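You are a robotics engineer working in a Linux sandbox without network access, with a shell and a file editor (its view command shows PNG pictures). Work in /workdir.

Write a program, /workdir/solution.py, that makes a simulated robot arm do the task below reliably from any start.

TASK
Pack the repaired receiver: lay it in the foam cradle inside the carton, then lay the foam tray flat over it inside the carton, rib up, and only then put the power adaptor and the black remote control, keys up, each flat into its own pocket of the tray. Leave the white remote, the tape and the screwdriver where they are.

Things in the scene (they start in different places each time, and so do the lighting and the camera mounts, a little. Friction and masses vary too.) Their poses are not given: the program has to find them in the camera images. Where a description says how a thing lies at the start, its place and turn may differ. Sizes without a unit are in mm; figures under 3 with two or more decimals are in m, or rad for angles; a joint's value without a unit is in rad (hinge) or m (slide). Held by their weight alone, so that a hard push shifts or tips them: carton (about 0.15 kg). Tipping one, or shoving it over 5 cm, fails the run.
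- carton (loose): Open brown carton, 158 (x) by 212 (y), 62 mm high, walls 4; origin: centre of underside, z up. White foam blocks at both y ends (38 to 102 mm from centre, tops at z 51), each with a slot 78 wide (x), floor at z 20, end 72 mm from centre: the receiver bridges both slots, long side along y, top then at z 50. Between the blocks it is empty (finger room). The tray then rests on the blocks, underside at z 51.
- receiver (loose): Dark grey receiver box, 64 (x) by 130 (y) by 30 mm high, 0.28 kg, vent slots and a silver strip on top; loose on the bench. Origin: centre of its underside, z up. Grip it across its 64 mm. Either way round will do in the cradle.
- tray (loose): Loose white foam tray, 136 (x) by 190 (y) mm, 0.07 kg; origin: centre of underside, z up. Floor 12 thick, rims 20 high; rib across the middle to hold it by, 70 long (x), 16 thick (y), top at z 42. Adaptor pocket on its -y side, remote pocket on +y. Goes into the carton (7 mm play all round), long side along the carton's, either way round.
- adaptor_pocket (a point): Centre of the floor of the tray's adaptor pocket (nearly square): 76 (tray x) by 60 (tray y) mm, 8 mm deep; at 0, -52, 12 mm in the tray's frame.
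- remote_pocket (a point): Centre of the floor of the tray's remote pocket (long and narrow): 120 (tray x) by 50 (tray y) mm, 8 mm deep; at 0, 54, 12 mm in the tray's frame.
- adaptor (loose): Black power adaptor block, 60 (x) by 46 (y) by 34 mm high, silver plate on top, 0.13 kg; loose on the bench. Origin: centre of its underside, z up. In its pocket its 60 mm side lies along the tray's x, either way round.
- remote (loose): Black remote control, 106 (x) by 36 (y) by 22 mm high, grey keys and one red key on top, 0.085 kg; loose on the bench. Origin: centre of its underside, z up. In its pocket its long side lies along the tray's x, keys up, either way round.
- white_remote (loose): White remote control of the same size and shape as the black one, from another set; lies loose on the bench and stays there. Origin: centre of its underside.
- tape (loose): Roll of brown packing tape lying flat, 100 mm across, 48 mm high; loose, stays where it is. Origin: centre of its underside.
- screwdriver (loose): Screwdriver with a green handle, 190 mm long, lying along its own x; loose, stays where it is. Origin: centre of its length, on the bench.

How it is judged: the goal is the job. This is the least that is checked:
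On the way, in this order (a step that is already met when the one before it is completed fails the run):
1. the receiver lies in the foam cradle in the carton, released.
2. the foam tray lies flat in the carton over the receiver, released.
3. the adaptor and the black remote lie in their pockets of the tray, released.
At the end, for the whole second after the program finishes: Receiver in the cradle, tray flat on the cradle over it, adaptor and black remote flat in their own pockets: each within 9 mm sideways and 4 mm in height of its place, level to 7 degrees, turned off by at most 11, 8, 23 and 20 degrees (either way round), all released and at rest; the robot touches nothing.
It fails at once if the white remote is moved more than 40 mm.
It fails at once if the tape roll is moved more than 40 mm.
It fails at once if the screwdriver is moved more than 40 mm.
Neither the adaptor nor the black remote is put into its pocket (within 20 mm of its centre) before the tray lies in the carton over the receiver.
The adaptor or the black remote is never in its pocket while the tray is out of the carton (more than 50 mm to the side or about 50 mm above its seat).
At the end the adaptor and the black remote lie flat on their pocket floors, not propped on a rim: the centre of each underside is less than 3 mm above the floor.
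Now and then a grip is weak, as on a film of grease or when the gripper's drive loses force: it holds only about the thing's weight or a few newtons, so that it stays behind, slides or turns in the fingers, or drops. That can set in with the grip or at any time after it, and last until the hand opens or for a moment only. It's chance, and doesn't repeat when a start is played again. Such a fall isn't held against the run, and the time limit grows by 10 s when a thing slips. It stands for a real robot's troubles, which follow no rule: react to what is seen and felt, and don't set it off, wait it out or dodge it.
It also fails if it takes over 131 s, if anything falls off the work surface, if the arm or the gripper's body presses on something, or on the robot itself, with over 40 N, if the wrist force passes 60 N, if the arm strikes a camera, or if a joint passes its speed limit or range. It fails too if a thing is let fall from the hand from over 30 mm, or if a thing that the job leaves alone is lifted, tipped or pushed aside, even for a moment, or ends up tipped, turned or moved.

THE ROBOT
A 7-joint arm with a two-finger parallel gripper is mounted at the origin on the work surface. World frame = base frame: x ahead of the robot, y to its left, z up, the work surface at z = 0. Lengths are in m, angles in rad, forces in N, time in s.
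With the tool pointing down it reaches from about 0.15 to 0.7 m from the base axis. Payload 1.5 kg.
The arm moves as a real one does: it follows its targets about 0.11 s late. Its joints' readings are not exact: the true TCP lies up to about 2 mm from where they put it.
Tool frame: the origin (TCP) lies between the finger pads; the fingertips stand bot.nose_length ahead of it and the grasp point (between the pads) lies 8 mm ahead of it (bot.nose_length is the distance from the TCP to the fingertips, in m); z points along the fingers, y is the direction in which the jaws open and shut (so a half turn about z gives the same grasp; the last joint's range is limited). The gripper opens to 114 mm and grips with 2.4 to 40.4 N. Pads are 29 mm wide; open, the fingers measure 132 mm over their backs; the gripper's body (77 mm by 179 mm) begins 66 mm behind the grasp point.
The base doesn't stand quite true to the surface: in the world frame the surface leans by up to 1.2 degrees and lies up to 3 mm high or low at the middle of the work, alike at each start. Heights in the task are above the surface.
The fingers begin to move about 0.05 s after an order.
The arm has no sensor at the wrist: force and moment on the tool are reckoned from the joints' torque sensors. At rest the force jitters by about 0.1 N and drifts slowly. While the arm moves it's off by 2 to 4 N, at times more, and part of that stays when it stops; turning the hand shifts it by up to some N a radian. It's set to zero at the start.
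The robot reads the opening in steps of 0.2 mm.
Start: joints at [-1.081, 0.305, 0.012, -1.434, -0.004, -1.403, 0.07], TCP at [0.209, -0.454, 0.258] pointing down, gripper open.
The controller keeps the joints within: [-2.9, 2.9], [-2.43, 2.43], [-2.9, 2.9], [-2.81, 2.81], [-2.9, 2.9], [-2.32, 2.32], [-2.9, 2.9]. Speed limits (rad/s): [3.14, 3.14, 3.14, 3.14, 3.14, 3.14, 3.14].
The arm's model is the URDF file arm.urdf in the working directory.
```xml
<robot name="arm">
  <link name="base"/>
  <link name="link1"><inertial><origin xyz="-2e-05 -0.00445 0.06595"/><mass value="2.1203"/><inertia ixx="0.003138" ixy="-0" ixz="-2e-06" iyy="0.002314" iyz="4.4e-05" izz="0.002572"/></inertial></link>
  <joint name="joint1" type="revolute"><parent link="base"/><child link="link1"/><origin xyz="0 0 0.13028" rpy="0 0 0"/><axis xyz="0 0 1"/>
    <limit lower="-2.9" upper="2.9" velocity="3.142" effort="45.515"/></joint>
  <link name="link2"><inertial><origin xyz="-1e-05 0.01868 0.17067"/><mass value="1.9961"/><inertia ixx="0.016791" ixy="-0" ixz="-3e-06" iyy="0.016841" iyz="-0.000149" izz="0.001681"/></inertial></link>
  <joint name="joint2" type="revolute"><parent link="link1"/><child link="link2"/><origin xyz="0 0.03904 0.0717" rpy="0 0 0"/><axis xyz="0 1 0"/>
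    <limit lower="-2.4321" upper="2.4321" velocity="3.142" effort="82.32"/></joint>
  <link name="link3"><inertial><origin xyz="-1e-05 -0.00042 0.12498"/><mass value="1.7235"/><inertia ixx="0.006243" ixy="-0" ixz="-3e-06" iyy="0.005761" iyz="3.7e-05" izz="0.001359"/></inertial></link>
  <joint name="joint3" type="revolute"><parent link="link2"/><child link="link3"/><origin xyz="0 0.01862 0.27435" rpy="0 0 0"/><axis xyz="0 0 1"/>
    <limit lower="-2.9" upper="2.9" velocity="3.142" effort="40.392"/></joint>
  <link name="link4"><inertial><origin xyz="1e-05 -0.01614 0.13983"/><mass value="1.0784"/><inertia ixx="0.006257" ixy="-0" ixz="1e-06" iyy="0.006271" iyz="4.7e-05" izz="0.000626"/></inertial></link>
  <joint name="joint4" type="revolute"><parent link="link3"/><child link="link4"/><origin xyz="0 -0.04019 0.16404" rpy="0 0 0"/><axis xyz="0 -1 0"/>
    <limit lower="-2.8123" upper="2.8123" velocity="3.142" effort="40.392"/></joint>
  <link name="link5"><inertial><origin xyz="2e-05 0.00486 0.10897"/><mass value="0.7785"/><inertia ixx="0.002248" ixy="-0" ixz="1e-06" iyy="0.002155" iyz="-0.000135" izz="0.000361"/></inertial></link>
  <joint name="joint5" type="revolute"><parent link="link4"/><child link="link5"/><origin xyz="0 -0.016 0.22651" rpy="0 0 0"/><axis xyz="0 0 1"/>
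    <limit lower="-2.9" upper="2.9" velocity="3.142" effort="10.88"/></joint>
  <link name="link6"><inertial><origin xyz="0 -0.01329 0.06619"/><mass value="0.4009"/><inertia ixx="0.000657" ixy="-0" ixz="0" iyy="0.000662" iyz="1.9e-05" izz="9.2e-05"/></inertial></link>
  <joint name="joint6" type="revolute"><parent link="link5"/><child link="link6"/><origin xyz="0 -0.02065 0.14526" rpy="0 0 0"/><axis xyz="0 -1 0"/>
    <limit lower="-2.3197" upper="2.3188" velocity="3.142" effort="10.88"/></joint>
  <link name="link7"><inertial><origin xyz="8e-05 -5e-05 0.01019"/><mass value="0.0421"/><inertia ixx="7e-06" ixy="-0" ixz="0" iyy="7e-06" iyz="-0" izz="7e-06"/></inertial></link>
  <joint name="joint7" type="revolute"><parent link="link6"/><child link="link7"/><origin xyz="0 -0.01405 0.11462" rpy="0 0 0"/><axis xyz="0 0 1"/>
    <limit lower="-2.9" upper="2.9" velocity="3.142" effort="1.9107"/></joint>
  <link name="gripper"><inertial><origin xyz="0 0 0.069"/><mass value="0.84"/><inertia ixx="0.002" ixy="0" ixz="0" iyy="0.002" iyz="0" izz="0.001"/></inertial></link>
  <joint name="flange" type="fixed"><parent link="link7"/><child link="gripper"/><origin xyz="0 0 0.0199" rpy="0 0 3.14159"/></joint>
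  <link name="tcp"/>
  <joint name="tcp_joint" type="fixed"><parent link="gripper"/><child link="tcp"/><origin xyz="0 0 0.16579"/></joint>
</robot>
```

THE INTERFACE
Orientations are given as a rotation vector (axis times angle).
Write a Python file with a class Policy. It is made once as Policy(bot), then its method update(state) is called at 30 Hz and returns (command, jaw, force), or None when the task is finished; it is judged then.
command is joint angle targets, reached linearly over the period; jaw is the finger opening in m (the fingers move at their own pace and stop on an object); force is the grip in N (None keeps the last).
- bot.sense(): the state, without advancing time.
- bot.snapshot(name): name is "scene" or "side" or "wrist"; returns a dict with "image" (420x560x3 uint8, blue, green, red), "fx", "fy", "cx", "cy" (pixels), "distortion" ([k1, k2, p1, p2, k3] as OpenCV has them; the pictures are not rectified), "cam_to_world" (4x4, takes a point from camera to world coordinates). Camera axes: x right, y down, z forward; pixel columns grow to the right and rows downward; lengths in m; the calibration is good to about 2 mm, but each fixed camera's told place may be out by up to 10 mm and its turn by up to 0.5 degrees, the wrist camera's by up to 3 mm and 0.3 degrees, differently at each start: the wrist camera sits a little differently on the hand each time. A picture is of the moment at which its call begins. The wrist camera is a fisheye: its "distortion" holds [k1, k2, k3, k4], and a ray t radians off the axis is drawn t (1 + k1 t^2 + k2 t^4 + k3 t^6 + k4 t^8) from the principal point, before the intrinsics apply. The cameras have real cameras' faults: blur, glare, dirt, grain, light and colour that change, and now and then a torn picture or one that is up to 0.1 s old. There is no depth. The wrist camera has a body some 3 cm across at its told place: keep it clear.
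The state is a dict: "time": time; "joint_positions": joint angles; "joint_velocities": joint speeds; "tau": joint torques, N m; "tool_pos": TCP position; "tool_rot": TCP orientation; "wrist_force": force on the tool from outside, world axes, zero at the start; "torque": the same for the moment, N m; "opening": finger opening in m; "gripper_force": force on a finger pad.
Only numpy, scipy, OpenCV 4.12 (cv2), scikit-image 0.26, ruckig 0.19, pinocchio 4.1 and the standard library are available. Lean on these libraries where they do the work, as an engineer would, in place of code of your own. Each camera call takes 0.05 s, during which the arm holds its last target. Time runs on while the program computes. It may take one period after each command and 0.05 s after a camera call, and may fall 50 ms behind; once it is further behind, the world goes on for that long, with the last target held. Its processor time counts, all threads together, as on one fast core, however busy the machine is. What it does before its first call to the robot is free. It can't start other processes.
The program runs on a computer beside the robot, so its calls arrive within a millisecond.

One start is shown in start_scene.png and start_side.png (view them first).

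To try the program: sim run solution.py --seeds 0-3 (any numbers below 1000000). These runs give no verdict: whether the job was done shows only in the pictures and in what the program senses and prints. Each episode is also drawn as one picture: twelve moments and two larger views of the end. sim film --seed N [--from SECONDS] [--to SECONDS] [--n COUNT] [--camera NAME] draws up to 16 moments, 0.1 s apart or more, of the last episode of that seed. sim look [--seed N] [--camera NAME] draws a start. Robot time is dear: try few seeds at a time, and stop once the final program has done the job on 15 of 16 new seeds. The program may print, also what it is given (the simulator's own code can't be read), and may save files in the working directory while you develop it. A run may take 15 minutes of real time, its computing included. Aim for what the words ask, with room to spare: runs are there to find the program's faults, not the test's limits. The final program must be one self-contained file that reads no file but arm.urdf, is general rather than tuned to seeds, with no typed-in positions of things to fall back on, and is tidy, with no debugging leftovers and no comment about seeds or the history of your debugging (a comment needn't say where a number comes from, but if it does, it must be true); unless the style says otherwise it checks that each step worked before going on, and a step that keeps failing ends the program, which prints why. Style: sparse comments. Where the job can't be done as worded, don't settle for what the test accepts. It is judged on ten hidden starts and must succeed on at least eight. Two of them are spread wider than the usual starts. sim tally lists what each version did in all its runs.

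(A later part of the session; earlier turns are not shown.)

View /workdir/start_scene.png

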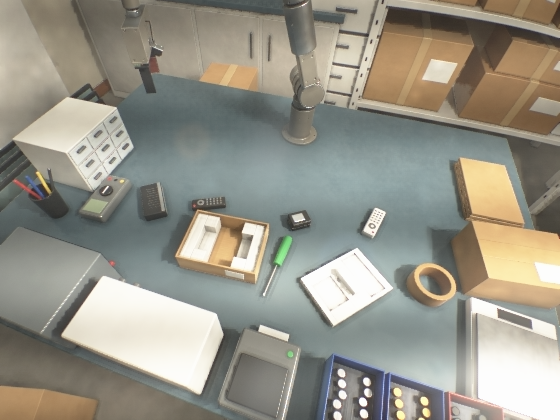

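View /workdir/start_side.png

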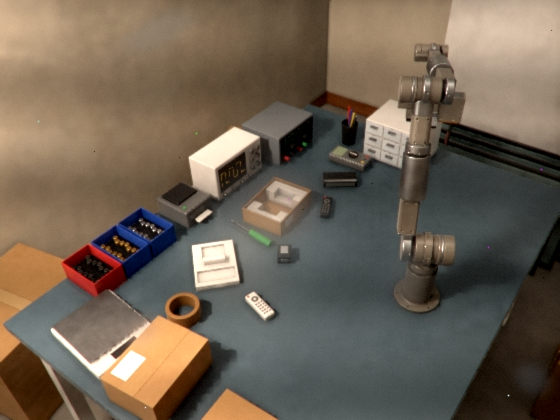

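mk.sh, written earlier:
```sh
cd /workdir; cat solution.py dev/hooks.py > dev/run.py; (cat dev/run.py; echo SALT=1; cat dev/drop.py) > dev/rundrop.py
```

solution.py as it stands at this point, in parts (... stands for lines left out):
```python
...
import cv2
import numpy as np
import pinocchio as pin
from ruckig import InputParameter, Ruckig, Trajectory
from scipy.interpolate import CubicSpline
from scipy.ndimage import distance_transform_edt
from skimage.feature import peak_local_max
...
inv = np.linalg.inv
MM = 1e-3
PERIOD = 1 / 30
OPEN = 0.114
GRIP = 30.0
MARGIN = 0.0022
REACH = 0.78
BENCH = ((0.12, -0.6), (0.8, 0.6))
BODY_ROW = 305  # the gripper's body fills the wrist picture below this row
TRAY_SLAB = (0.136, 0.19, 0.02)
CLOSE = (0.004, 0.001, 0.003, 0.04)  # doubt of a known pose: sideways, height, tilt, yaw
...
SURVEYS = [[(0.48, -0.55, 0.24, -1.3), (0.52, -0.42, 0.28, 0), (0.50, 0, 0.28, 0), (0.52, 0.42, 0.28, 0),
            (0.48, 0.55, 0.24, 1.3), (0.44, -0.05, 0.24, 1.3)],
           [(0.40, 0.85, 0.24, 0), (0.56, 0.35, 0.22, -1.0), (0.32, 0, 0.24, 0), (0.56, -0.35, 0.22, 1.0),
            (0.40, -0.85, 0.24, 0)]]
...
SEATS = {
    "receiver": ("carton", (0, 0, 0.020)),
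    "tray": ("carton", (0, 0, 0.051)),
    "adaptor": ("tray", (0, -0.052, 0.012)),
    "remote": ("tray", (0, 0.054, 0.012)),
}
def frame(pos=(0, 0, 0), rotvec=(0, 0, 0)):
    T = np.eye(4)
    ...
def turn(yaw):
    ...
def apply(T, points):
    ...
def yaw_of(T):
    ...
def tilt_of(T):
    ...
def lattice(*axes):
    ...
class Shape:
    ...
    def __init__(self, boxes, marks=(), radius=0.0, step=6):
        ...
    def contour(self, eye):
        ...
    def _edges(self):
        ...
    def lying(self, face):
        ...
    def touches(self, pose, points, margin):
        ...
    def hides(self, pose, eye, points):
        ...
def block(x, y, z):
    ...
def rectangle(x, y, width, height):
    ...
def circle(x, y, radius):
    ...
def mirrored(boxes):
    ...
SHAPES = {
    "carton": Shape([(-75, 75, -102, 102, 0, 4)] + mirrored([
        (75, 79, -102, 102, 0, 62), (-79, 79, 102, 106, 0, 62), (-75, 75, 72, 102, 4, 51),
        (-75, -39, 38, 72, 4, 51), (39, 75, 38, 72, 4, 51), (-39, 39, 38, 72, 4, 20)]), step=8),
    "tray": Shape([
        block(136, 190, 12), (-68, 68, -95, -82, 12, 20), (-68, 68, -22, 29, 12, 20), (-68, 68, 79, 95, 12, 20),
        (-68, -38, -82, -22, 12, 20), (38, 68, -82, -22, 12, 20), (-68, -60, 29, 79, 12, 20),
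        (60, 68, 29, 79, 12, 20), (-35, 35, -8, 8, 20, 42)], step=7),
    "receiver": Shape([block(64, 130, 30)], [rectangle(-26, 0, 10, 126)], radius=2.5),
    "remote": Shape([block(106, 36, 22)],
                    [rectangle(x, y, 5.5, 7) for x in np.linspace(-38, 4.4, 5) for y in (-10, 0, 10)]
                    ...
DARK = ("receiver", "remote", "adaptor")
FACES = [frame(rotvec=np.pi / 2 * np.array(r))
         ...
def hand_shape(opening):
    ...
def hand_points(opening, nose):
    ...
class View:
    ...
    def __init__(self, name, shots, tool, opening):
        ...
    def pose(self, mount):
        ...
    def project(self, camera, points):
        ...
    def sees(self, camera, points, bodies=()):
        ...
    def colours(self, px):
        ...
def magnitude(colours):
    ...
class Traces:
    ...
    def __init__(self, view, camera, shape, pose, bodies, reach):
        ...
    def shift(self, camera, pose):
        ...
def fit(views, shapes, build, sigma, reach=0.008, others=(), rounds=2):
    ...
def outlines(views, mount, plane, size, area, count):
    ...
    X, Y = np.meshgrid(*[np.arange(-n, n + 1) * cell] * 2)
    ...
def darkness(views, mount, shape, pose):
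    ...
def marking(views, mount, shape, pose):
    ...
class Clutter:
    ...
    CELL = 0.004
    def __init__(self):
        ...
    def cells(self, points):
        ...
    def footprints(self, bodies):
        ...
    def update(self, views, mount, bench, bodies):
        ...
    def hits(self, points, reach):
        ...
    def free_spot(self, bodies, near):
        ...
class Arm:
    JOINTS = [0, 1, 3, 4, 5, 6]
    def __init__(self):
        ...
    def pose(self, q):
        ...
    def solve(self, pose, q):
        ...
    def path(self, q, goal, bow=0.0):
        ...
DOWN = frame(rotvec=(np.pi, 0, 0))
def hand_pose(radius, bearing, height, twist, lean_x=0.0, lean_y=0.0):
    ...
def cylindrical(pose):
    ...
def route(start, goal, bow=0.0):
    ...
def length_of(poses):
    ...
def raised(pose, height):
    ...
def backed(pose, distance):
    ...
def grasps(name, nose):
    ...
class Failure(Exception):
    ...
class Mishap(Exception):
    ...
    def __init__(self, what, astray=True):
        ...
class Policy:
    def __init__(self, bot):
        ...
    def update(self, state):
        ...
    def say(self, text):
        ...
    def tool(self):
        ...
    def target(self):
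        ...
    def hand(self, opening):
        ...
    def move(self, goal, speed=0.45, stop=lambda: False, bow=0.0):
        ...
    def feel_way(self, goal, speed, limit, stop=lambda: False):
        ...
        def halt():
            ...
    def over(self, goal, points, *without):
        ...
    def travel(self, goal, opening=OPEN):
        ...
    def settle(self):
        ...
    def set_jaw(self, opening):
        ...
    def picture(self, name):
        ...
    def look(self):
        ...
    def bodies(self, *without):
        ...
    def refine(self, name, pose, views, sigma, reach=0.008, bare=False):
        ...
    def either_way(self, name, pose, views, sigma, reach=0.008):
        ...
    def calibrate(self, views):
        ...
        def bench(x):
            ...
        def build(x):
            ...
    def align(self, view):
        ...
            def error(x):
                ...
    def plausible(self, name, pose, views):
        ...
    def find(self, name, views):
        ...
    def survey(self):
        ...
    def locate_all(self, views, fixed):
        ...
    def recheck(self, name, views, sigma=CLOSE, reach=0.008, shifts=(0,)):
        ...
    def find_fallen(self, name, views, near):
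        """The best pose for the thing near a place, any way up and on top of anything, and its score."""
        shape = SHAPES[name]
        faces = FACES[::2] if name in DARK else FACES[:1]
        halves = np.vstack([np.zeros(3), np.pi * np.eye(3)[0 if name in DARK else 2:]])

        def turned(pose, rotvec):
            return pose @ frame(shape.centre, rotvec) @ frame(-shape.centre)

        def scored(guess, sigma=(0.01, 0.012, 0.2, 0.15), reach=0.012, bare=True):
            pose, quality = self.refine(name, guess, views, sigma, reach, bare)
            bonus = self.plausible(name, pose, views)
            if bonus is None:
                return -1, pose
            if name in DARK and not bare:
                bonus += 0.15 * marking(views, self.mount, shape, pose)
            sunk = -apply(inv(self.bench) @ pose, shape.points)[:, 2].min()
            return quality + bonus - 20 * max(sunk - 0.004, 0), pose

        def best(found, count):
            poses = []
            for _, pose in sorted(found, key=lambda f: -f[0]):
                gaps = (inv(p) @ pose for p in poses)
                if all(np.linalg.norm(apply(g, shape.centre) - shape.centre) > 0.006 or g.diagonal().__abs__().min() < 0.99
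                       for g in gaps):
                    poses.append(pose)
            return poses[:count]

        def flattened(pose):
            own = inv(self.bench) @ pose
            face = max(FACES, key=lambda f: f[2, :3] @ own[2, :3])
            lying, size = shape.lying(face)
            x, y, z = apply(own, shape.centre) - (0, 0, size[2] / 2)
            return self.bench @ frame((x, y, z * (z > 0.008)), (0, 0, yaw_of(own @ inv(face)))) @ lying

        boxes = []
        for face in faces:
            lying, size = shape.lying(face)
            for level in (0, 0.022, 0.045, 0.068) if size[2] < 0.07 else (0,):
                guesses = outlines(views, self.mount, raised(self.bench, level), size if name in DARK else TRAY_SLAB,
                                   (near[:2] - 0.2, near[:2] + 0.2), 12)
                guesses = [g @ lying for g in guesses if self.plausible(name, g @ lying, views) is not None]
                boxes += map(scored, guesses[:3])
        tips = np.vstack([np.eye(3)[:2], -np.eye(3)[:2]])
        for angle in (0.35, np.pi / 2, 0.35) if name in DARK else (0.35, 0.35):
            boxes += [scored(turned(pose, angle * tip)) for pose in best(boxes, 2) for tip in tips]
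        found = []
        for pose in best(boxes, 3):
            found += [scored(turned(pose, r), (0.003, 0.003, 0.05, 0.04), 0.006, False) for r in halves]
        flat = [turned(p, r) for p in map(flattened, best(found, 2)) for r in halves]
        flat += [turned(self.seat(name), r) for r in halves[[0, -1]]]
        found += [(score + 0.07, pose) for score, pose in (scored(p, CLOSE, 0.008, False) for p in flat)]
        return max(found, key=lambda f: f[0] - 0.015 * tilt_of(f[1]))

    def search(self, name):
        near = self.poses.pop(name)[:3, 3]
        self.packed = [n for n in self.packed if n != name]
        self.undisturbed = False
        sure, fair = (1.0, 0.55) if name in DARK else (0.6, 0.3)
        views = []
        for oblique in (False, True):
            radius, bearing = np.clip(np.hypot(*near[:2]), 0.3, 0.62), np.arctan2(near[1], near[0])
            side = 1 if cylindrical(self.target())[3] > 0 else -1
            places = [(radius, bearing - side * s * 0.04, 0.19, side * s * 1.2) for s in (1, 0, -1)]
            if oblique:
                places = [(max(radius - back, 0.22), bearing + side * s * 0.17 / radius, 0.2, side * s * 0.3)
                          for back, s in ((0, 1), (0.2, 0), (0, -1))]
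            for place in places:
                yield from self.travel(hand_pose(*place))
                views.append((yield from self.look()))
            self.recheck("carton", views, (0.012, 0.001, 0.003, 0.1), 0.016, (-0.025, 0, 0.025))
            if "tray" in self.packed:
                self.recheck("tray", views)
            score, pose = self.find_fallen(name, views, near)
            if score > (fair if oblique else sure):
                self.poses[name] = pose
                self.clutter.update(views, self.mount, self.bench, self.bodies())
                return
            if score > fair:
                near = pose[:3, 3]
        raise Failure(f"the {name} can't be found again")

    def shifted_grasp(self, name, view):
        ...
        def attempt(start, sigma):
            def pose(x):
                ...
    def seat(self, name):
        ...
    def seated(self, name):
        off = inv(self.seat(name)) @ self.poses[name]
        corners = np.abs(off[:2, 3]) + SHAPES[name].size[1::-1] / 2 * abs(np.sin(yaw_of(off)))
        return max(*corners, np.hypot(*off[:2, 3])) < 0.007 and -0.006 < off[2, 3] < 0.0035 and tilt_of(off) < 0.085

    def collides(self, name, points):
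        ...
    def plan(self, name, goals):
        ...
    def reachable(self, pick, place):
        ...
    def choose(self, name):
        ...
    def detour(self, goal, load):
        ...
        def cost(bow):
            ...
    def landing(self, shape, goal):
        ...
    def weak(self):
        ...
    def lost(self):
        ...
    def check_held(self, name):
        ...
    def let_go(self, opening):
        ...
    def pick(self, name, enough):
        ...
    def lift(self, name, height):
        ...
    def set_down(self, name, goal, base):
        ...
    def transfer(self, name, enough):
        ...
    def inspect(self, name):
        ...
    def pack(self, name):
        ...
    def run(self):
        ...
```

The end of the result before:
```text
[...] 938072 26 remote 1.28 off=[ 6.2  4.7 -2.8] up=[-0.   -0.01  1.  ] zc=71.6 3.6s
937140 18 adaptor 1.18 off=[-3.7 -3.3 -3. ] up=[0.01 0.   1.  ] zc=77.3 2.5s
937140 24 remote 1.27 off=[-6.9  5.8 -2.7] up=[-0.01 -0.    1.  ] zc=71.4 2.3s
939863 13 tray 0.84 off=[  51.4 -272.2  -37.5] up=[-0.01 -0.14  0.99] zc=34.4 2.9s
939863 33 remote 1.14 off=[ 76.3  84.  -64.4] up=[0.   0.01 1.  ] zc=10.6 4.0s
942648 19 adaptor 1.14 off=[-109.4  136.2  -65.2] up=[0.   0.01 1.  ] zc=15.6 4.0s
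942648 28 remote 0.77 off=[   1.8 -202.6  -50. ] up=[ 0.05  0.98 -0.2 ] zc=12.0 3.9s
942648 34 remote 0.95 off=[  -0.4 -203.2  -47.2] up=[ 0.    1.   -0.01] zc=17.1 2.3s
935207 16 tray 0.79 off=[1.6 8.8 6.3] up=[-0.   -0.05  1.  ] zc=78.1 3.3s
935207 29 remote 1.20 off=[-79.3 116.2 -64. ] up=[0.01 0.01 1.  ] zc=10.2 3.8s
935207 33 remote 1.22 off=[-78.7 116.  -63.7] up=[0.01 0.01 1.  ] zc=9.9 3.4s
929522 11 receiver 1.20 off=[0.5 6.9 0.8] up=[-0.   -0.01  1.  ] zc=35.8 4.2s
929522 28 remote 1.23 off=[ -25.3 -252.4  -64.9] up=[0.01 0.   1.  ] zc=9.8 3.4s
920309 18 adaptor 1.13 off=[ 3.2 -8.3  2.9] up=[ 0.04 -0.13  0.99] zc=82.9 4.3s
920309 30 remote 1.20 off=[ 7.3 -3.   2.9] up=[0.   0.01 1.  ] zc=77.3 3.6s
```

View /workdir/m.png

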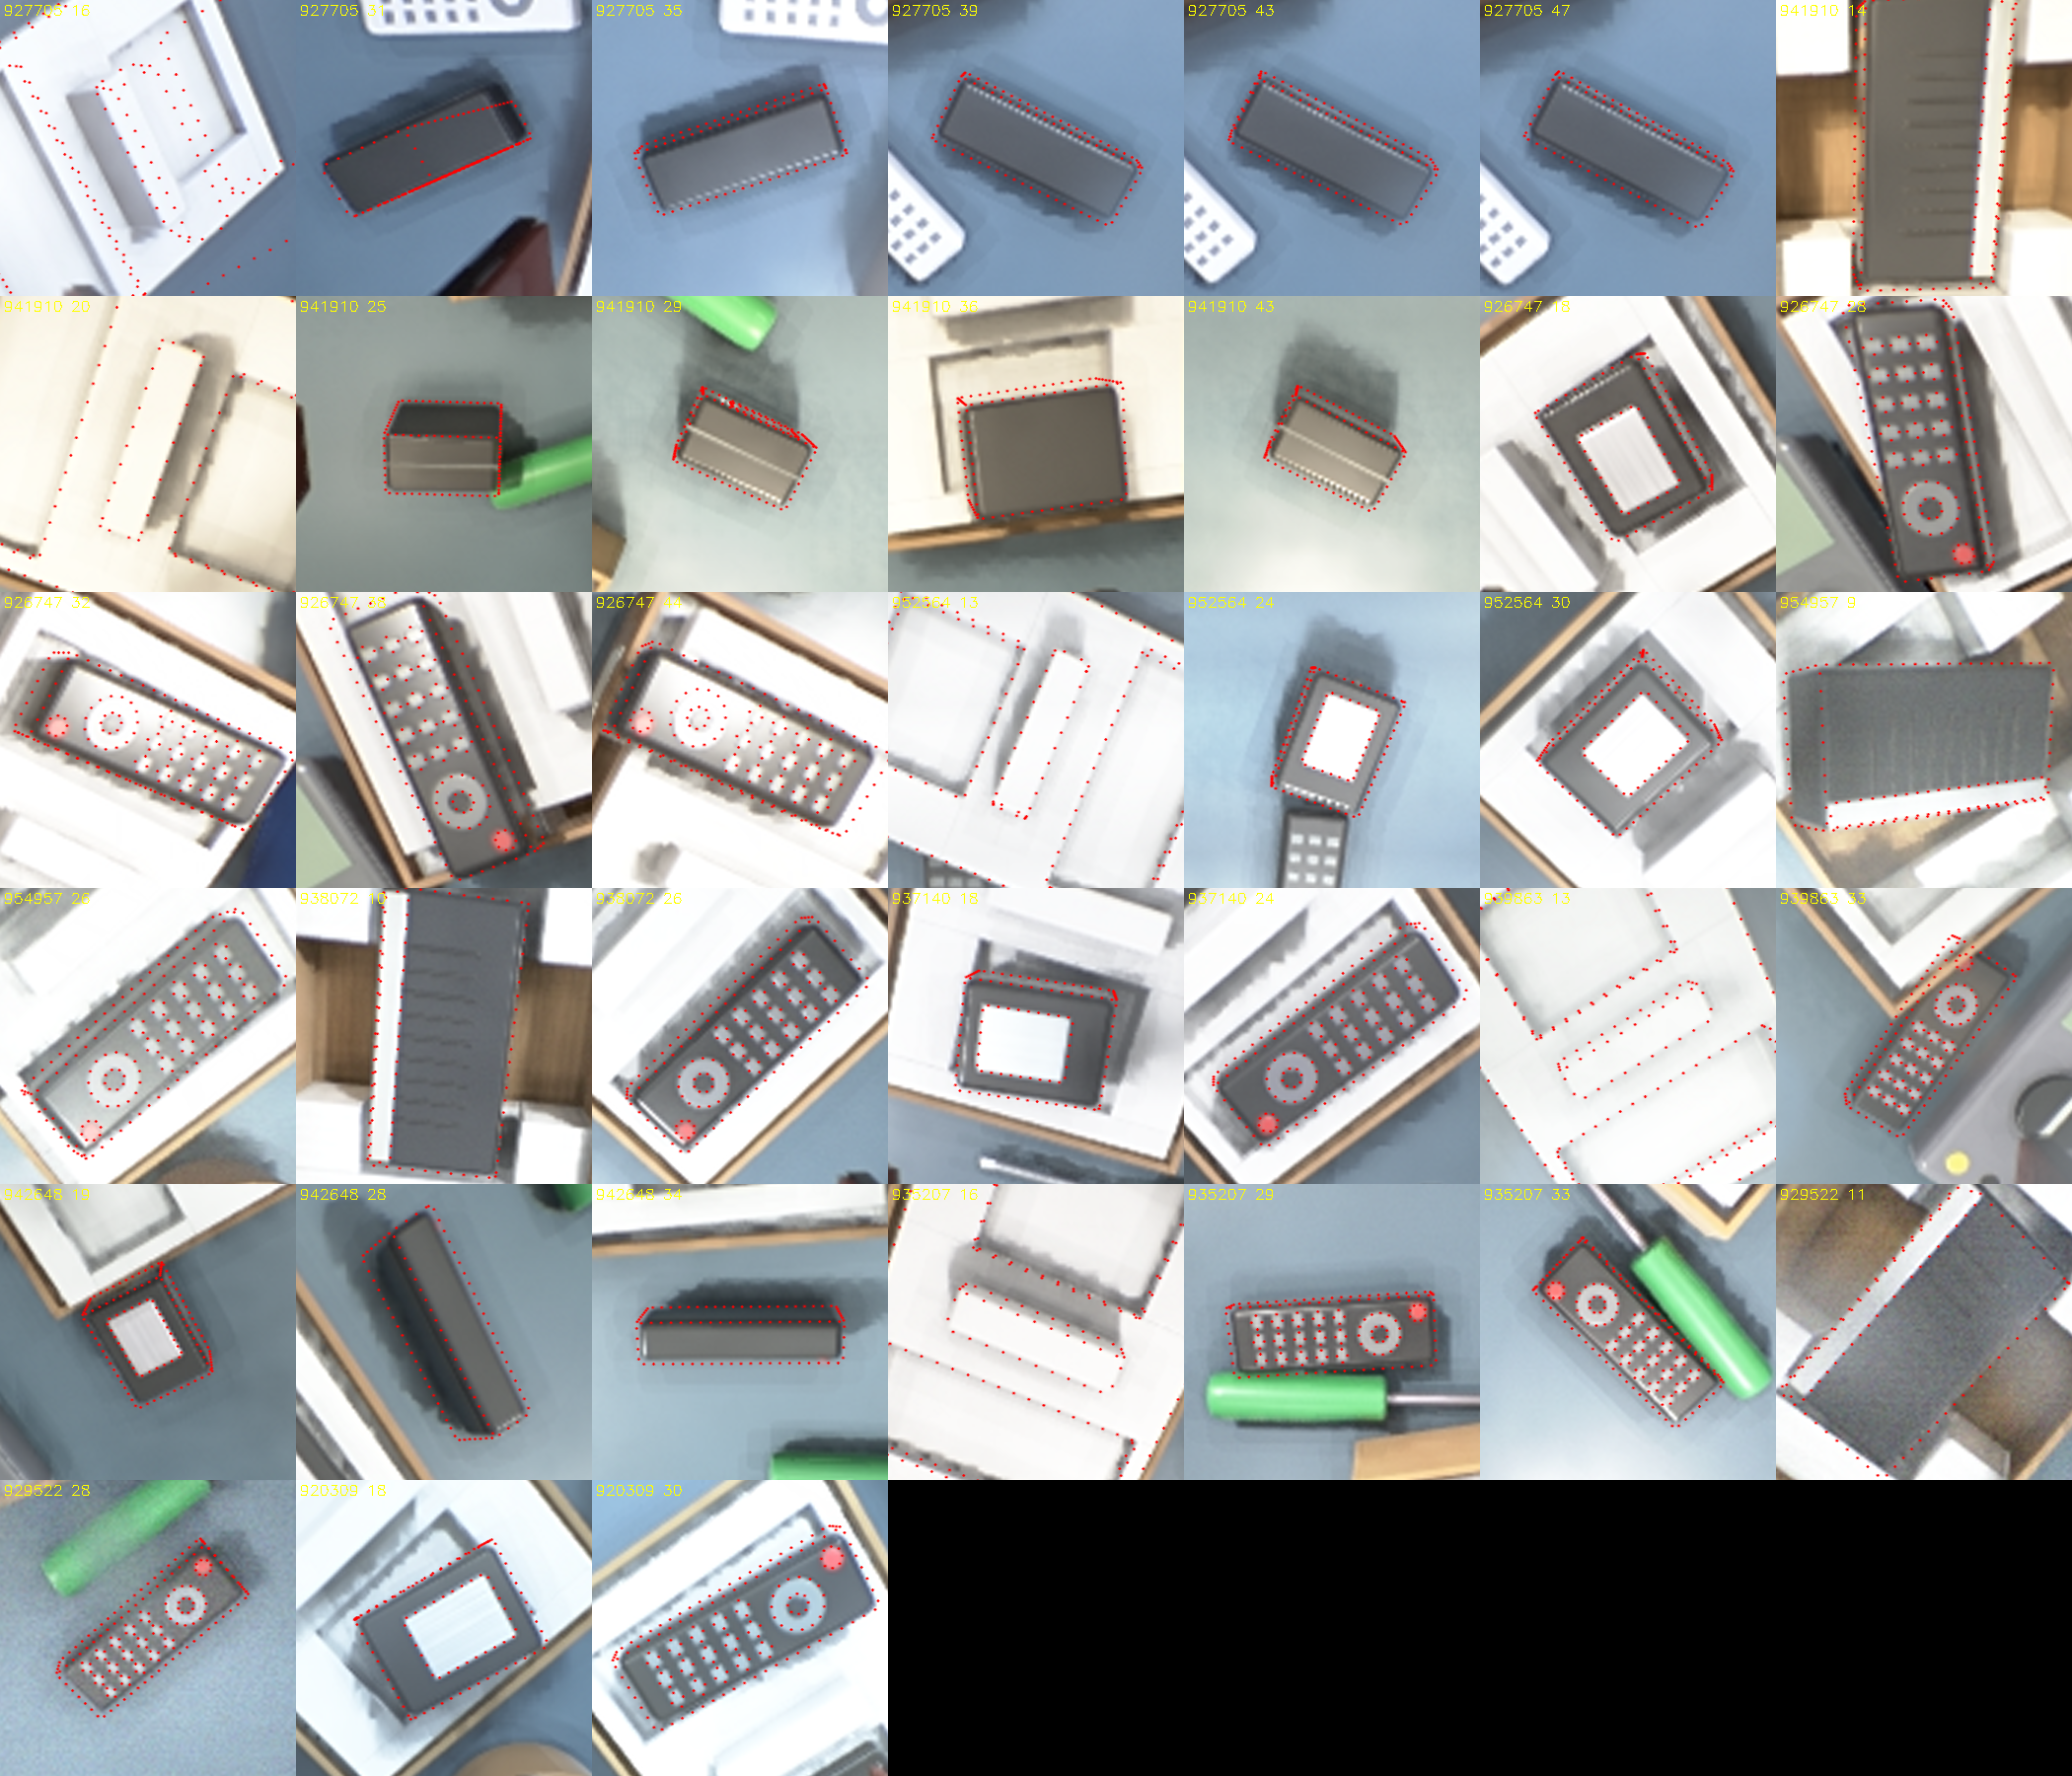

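```bash
cd /workdir && python3 - <<'EOF'
s=open('solution.py').read()
def rep(a,b):
    global s
    assert s.count(a)==1,a
    s=s.replace(a,b)
a=s.index("        def best(found, count):");b=s.index("        def flattened(")
s=s[:a]+'''        def same_box(a, b):
            gap = frame(-shape.centre) @ inv(a) @ b @ frame(shape.centre)
            return np.linalg.norm(gap[:3, 3]) < 0.006 and np.abs(gap.diagonal()).min() > 0.99

        def best(found, count):
            poses = []
            for _, pose in sorted(found, key=lambda f: -f[0]):
                if len(poses) < count and not any(same_box(p, pose) for p in poses):
                    poses.append(pose)
            return poses

'''+s[b:]
rep("sure, fair = (1.0, 0.55)","sure, fair = (1.04, 0.55)")
rep('''        return max(*corners, np.hypot(*off[:2, 3])) < 0.007 and -0.006 < off[2, 3] < 0.0035 and tilt_of(off) < 0.085
''','''        return max(*corners, np.hypot(*off[:2, 3])) < 0.006 and -0.006 < off[2, 3] < 0.003 and tilt_of(off) < 0.07
''')
rep('''        boxes = []
        for face in faces:''','''        # First the plain box, then which way round it is by its marks; lying flat is the likelier.
        boxes = []
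        for face in faces:''')
open('solution.py','w').write(s)
EOF
awk 'length>120' solution.py; sh dev/mk.sh; sim run dev/rundrop.py --seeds 15,17,21 > out.txt; grep -v -e recheck -e "in place" -e printed -e drawn out.txt
```

```text
seed 15: stopped at 141.01 s: out of time (141.01 s, 17.56 s of it while the program computed)
  peaks (forces smoothed over 0.04 s; joint_speed as a share of its limit): {'wrist_N': 8.56, 'joint_speed': 0.66}
     16.9 s        SHIFT receiver [-0.7  0.4  7.4] [-0.   3.4 -0.2] q=0.00
     18.2 s  the receiver was not held firmly on lifting
     30.3 s        RESULT receiver [ 1.5 -0.7  0.2] [ 0.  -0.   0.6] q=0.00
     37.4 s  *** DROP tray at 0.55
     37.4 s  *** pulse 0.2
     37.8 s  the tray fell from the hand
     41.9 s        search tray [ 70.1 156.2 -11.8] [-24.2  -0.2  -0.2] q=0.80
     53.7 s        RESULT tray [ 0.5 -0.7 -0.2] [ 0.1 -0.   0.6] q=0.00
     65.5 s        RESULT adaptor [ 0.8  0.7 -0.5] [ 0.  -0.   0.3] q=0.00
     71.9 s  *** DROP remote at 0.26
     71.9 s  *** pulse 0.2
     72.2 s  the remote fell from the hand
     76.3 s        search remote [-164.4 -106.5  -43.2] [170.1  58.7   0.2] q=0.82
     82.5 s        search remote [-163.7 -105.4  -41.1] [  58.3 -170.2   -0.2] q=0.85
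     82.5 s        plan remote seat=False w=0.036 [ 0.  0. -1.] tilt=3.14
     88.7 s        SHIFT remote [-0.6 -0.9  9.3] [ 0.  -1.5 -0.5] q=0.00
     90.1 s  the remote was not held firmly on lifting
     91.4 s        plan remote seat=False w=0.036 [ 0.  0. -1.] tilt=3.14
     95.8 s        SHIFT remote [-0.7 -0.9  9.2] [ 0.  -1.2 -0.5] q=0.00
     97.2 s  the remote was not held firmly on lifting
     98.5 s        plan remote seat=False w=0.036 [ 0.  0. -1.] tilt=3.14
    102.7 s        SHIFT remote [-0.7 -0.9  9.2] [ 0.  -1.1 -0.5] q=0.00
    104.1 s  the remote was not held firmly on lifting
    105.4 s        plan remote seat=False w=0.036 [ 0.  0. -1.] tilt=3.14
    111.1 s        SHIFT remote [0.1 0.8 3.7] [  0.  -28.4  -0.5] q=0.00
    111.1 s  the remote has shifted in the fingers
    114.2 s  the remote touched down 19 mm early
    119.0 s  the remote did not go down all the way
    124.1 s        search remote [ -97.3 -105.9  -20.4] [59.8 60.  74.6] q=0.80
    130.0 s        search remote [-216.4 -178.4  -37.5] [  14.  -178.9   -0.1] q=0.92
    130.0 s        plan remote seat=False w=0.106 [ -0. -19.   0.] tilt=2.09
seed 17: ran (89.81 s, 6.11 s of it while the program computed)
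  peaks (forces smoothed over 0.04 s; joint_speed as a share of its limit): {'wrist_N': 4.18, 'joint_speed': 0.66}
     19.8 s  *** DROP receiver at 0.81
     19.8 s  *** pulse 0.2
     20.7 s        SHIFT receiver [ 4.9 -2.2 13.6] [  0.  -23.6  -0.5] q=0.00
     20.7 s  the receiver has shifted in the fingers
     20.7 s  the receiver fell from the hand
     24.8 s        search receiver [-2.7 -6.5  1.2] [-0.   0.   0.1] q=1.19
     36.0 s        RESULT receiver [-0.1  0.6 -0. ] [-0.  0. -0.] q=0.00
     48.0 s        RESULT tray [ 0.3  0.1 -0.1] [ 0.  -0.1  0.4] q=0.00
     55.8 s  *** DROP adaptor at 0.47
     55.8 s  *** pulse 0.2
     56.1 s  the adaptor fell from the hand
     60.1 s        search adaptor [ -70.4 -121.3  -65.1] [ 0.  -0.1 -8.5] q=1.15
     73.0 s        RESULT adaptor [ 0.4 -0.6 -0.1] [ 0.1 -0.  -0.1] q=0.00
     87.2 s        RESULT remote [0.4 1.6 0.1] [ 0.  -0.   0.3] q=0.00
     88.5 s        RESULT adaptor [ 0.9 -0.1 -0.1] [ 0.1 -0.  -0.7] q=0.00
     88.5 s  done
    KEY 941910
seed 21: ran (98.64 s, 5.78 s of it while the program computed)
  peaks (forces smoothed over 0.04 s; joint_speed as a share of its limit): {'wrist_N': 5.12, 'joint_speed': 0.66}
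     25.9 s        RESULT receiver [-1.3  2.1 -0.7] [0. 0. 0.] q=0.00
     37.7 s        RESULT tray [-1.   0.7 -0.5] [-0.   0.   0.5] q=0.00
     42.6 s  the adaptor was not held firmly on lifting
     47.6 s        SHIFT adaptor [-1.5 -0.7 15.7] [-0.   0.7 -0.3] q=0.00
     49.0 s  the adaptor was not held firmly on lifting
     56.1 s  *** DROP adaptor at 0.79
     56.1 s  *** pulse 0.2
     56.9 s  the adaptor fell from the hand
     61.2 s        search adaptor [-0.5  2.4  0.8] [  0.   -0.  -13.5] q=1.11
     72.0 s        RESULT adaptor [-0.4  4.8 -0.6] [-0.1  0.   0.8] q=0.00
     80.0 s  *** DROP remote at 0.85
     80.0 s  *** pulse 0.2
     81.0 s  the remote fell from the hand
     85.8 s        search remote [-3.  10.7  2.1] [-0.   0.  17.5] q=1.20
     96.2 s        RESULT remote [ 2.   1.7 -0.8] [-0. -0.  0.] q=0.00
     97.3 s        RESULT adaptor [-0.2  5.1 -0.9] [-0.1  0.   0.7] q=0.00
     97.3 s  done
    KEY 926747
3 run
```

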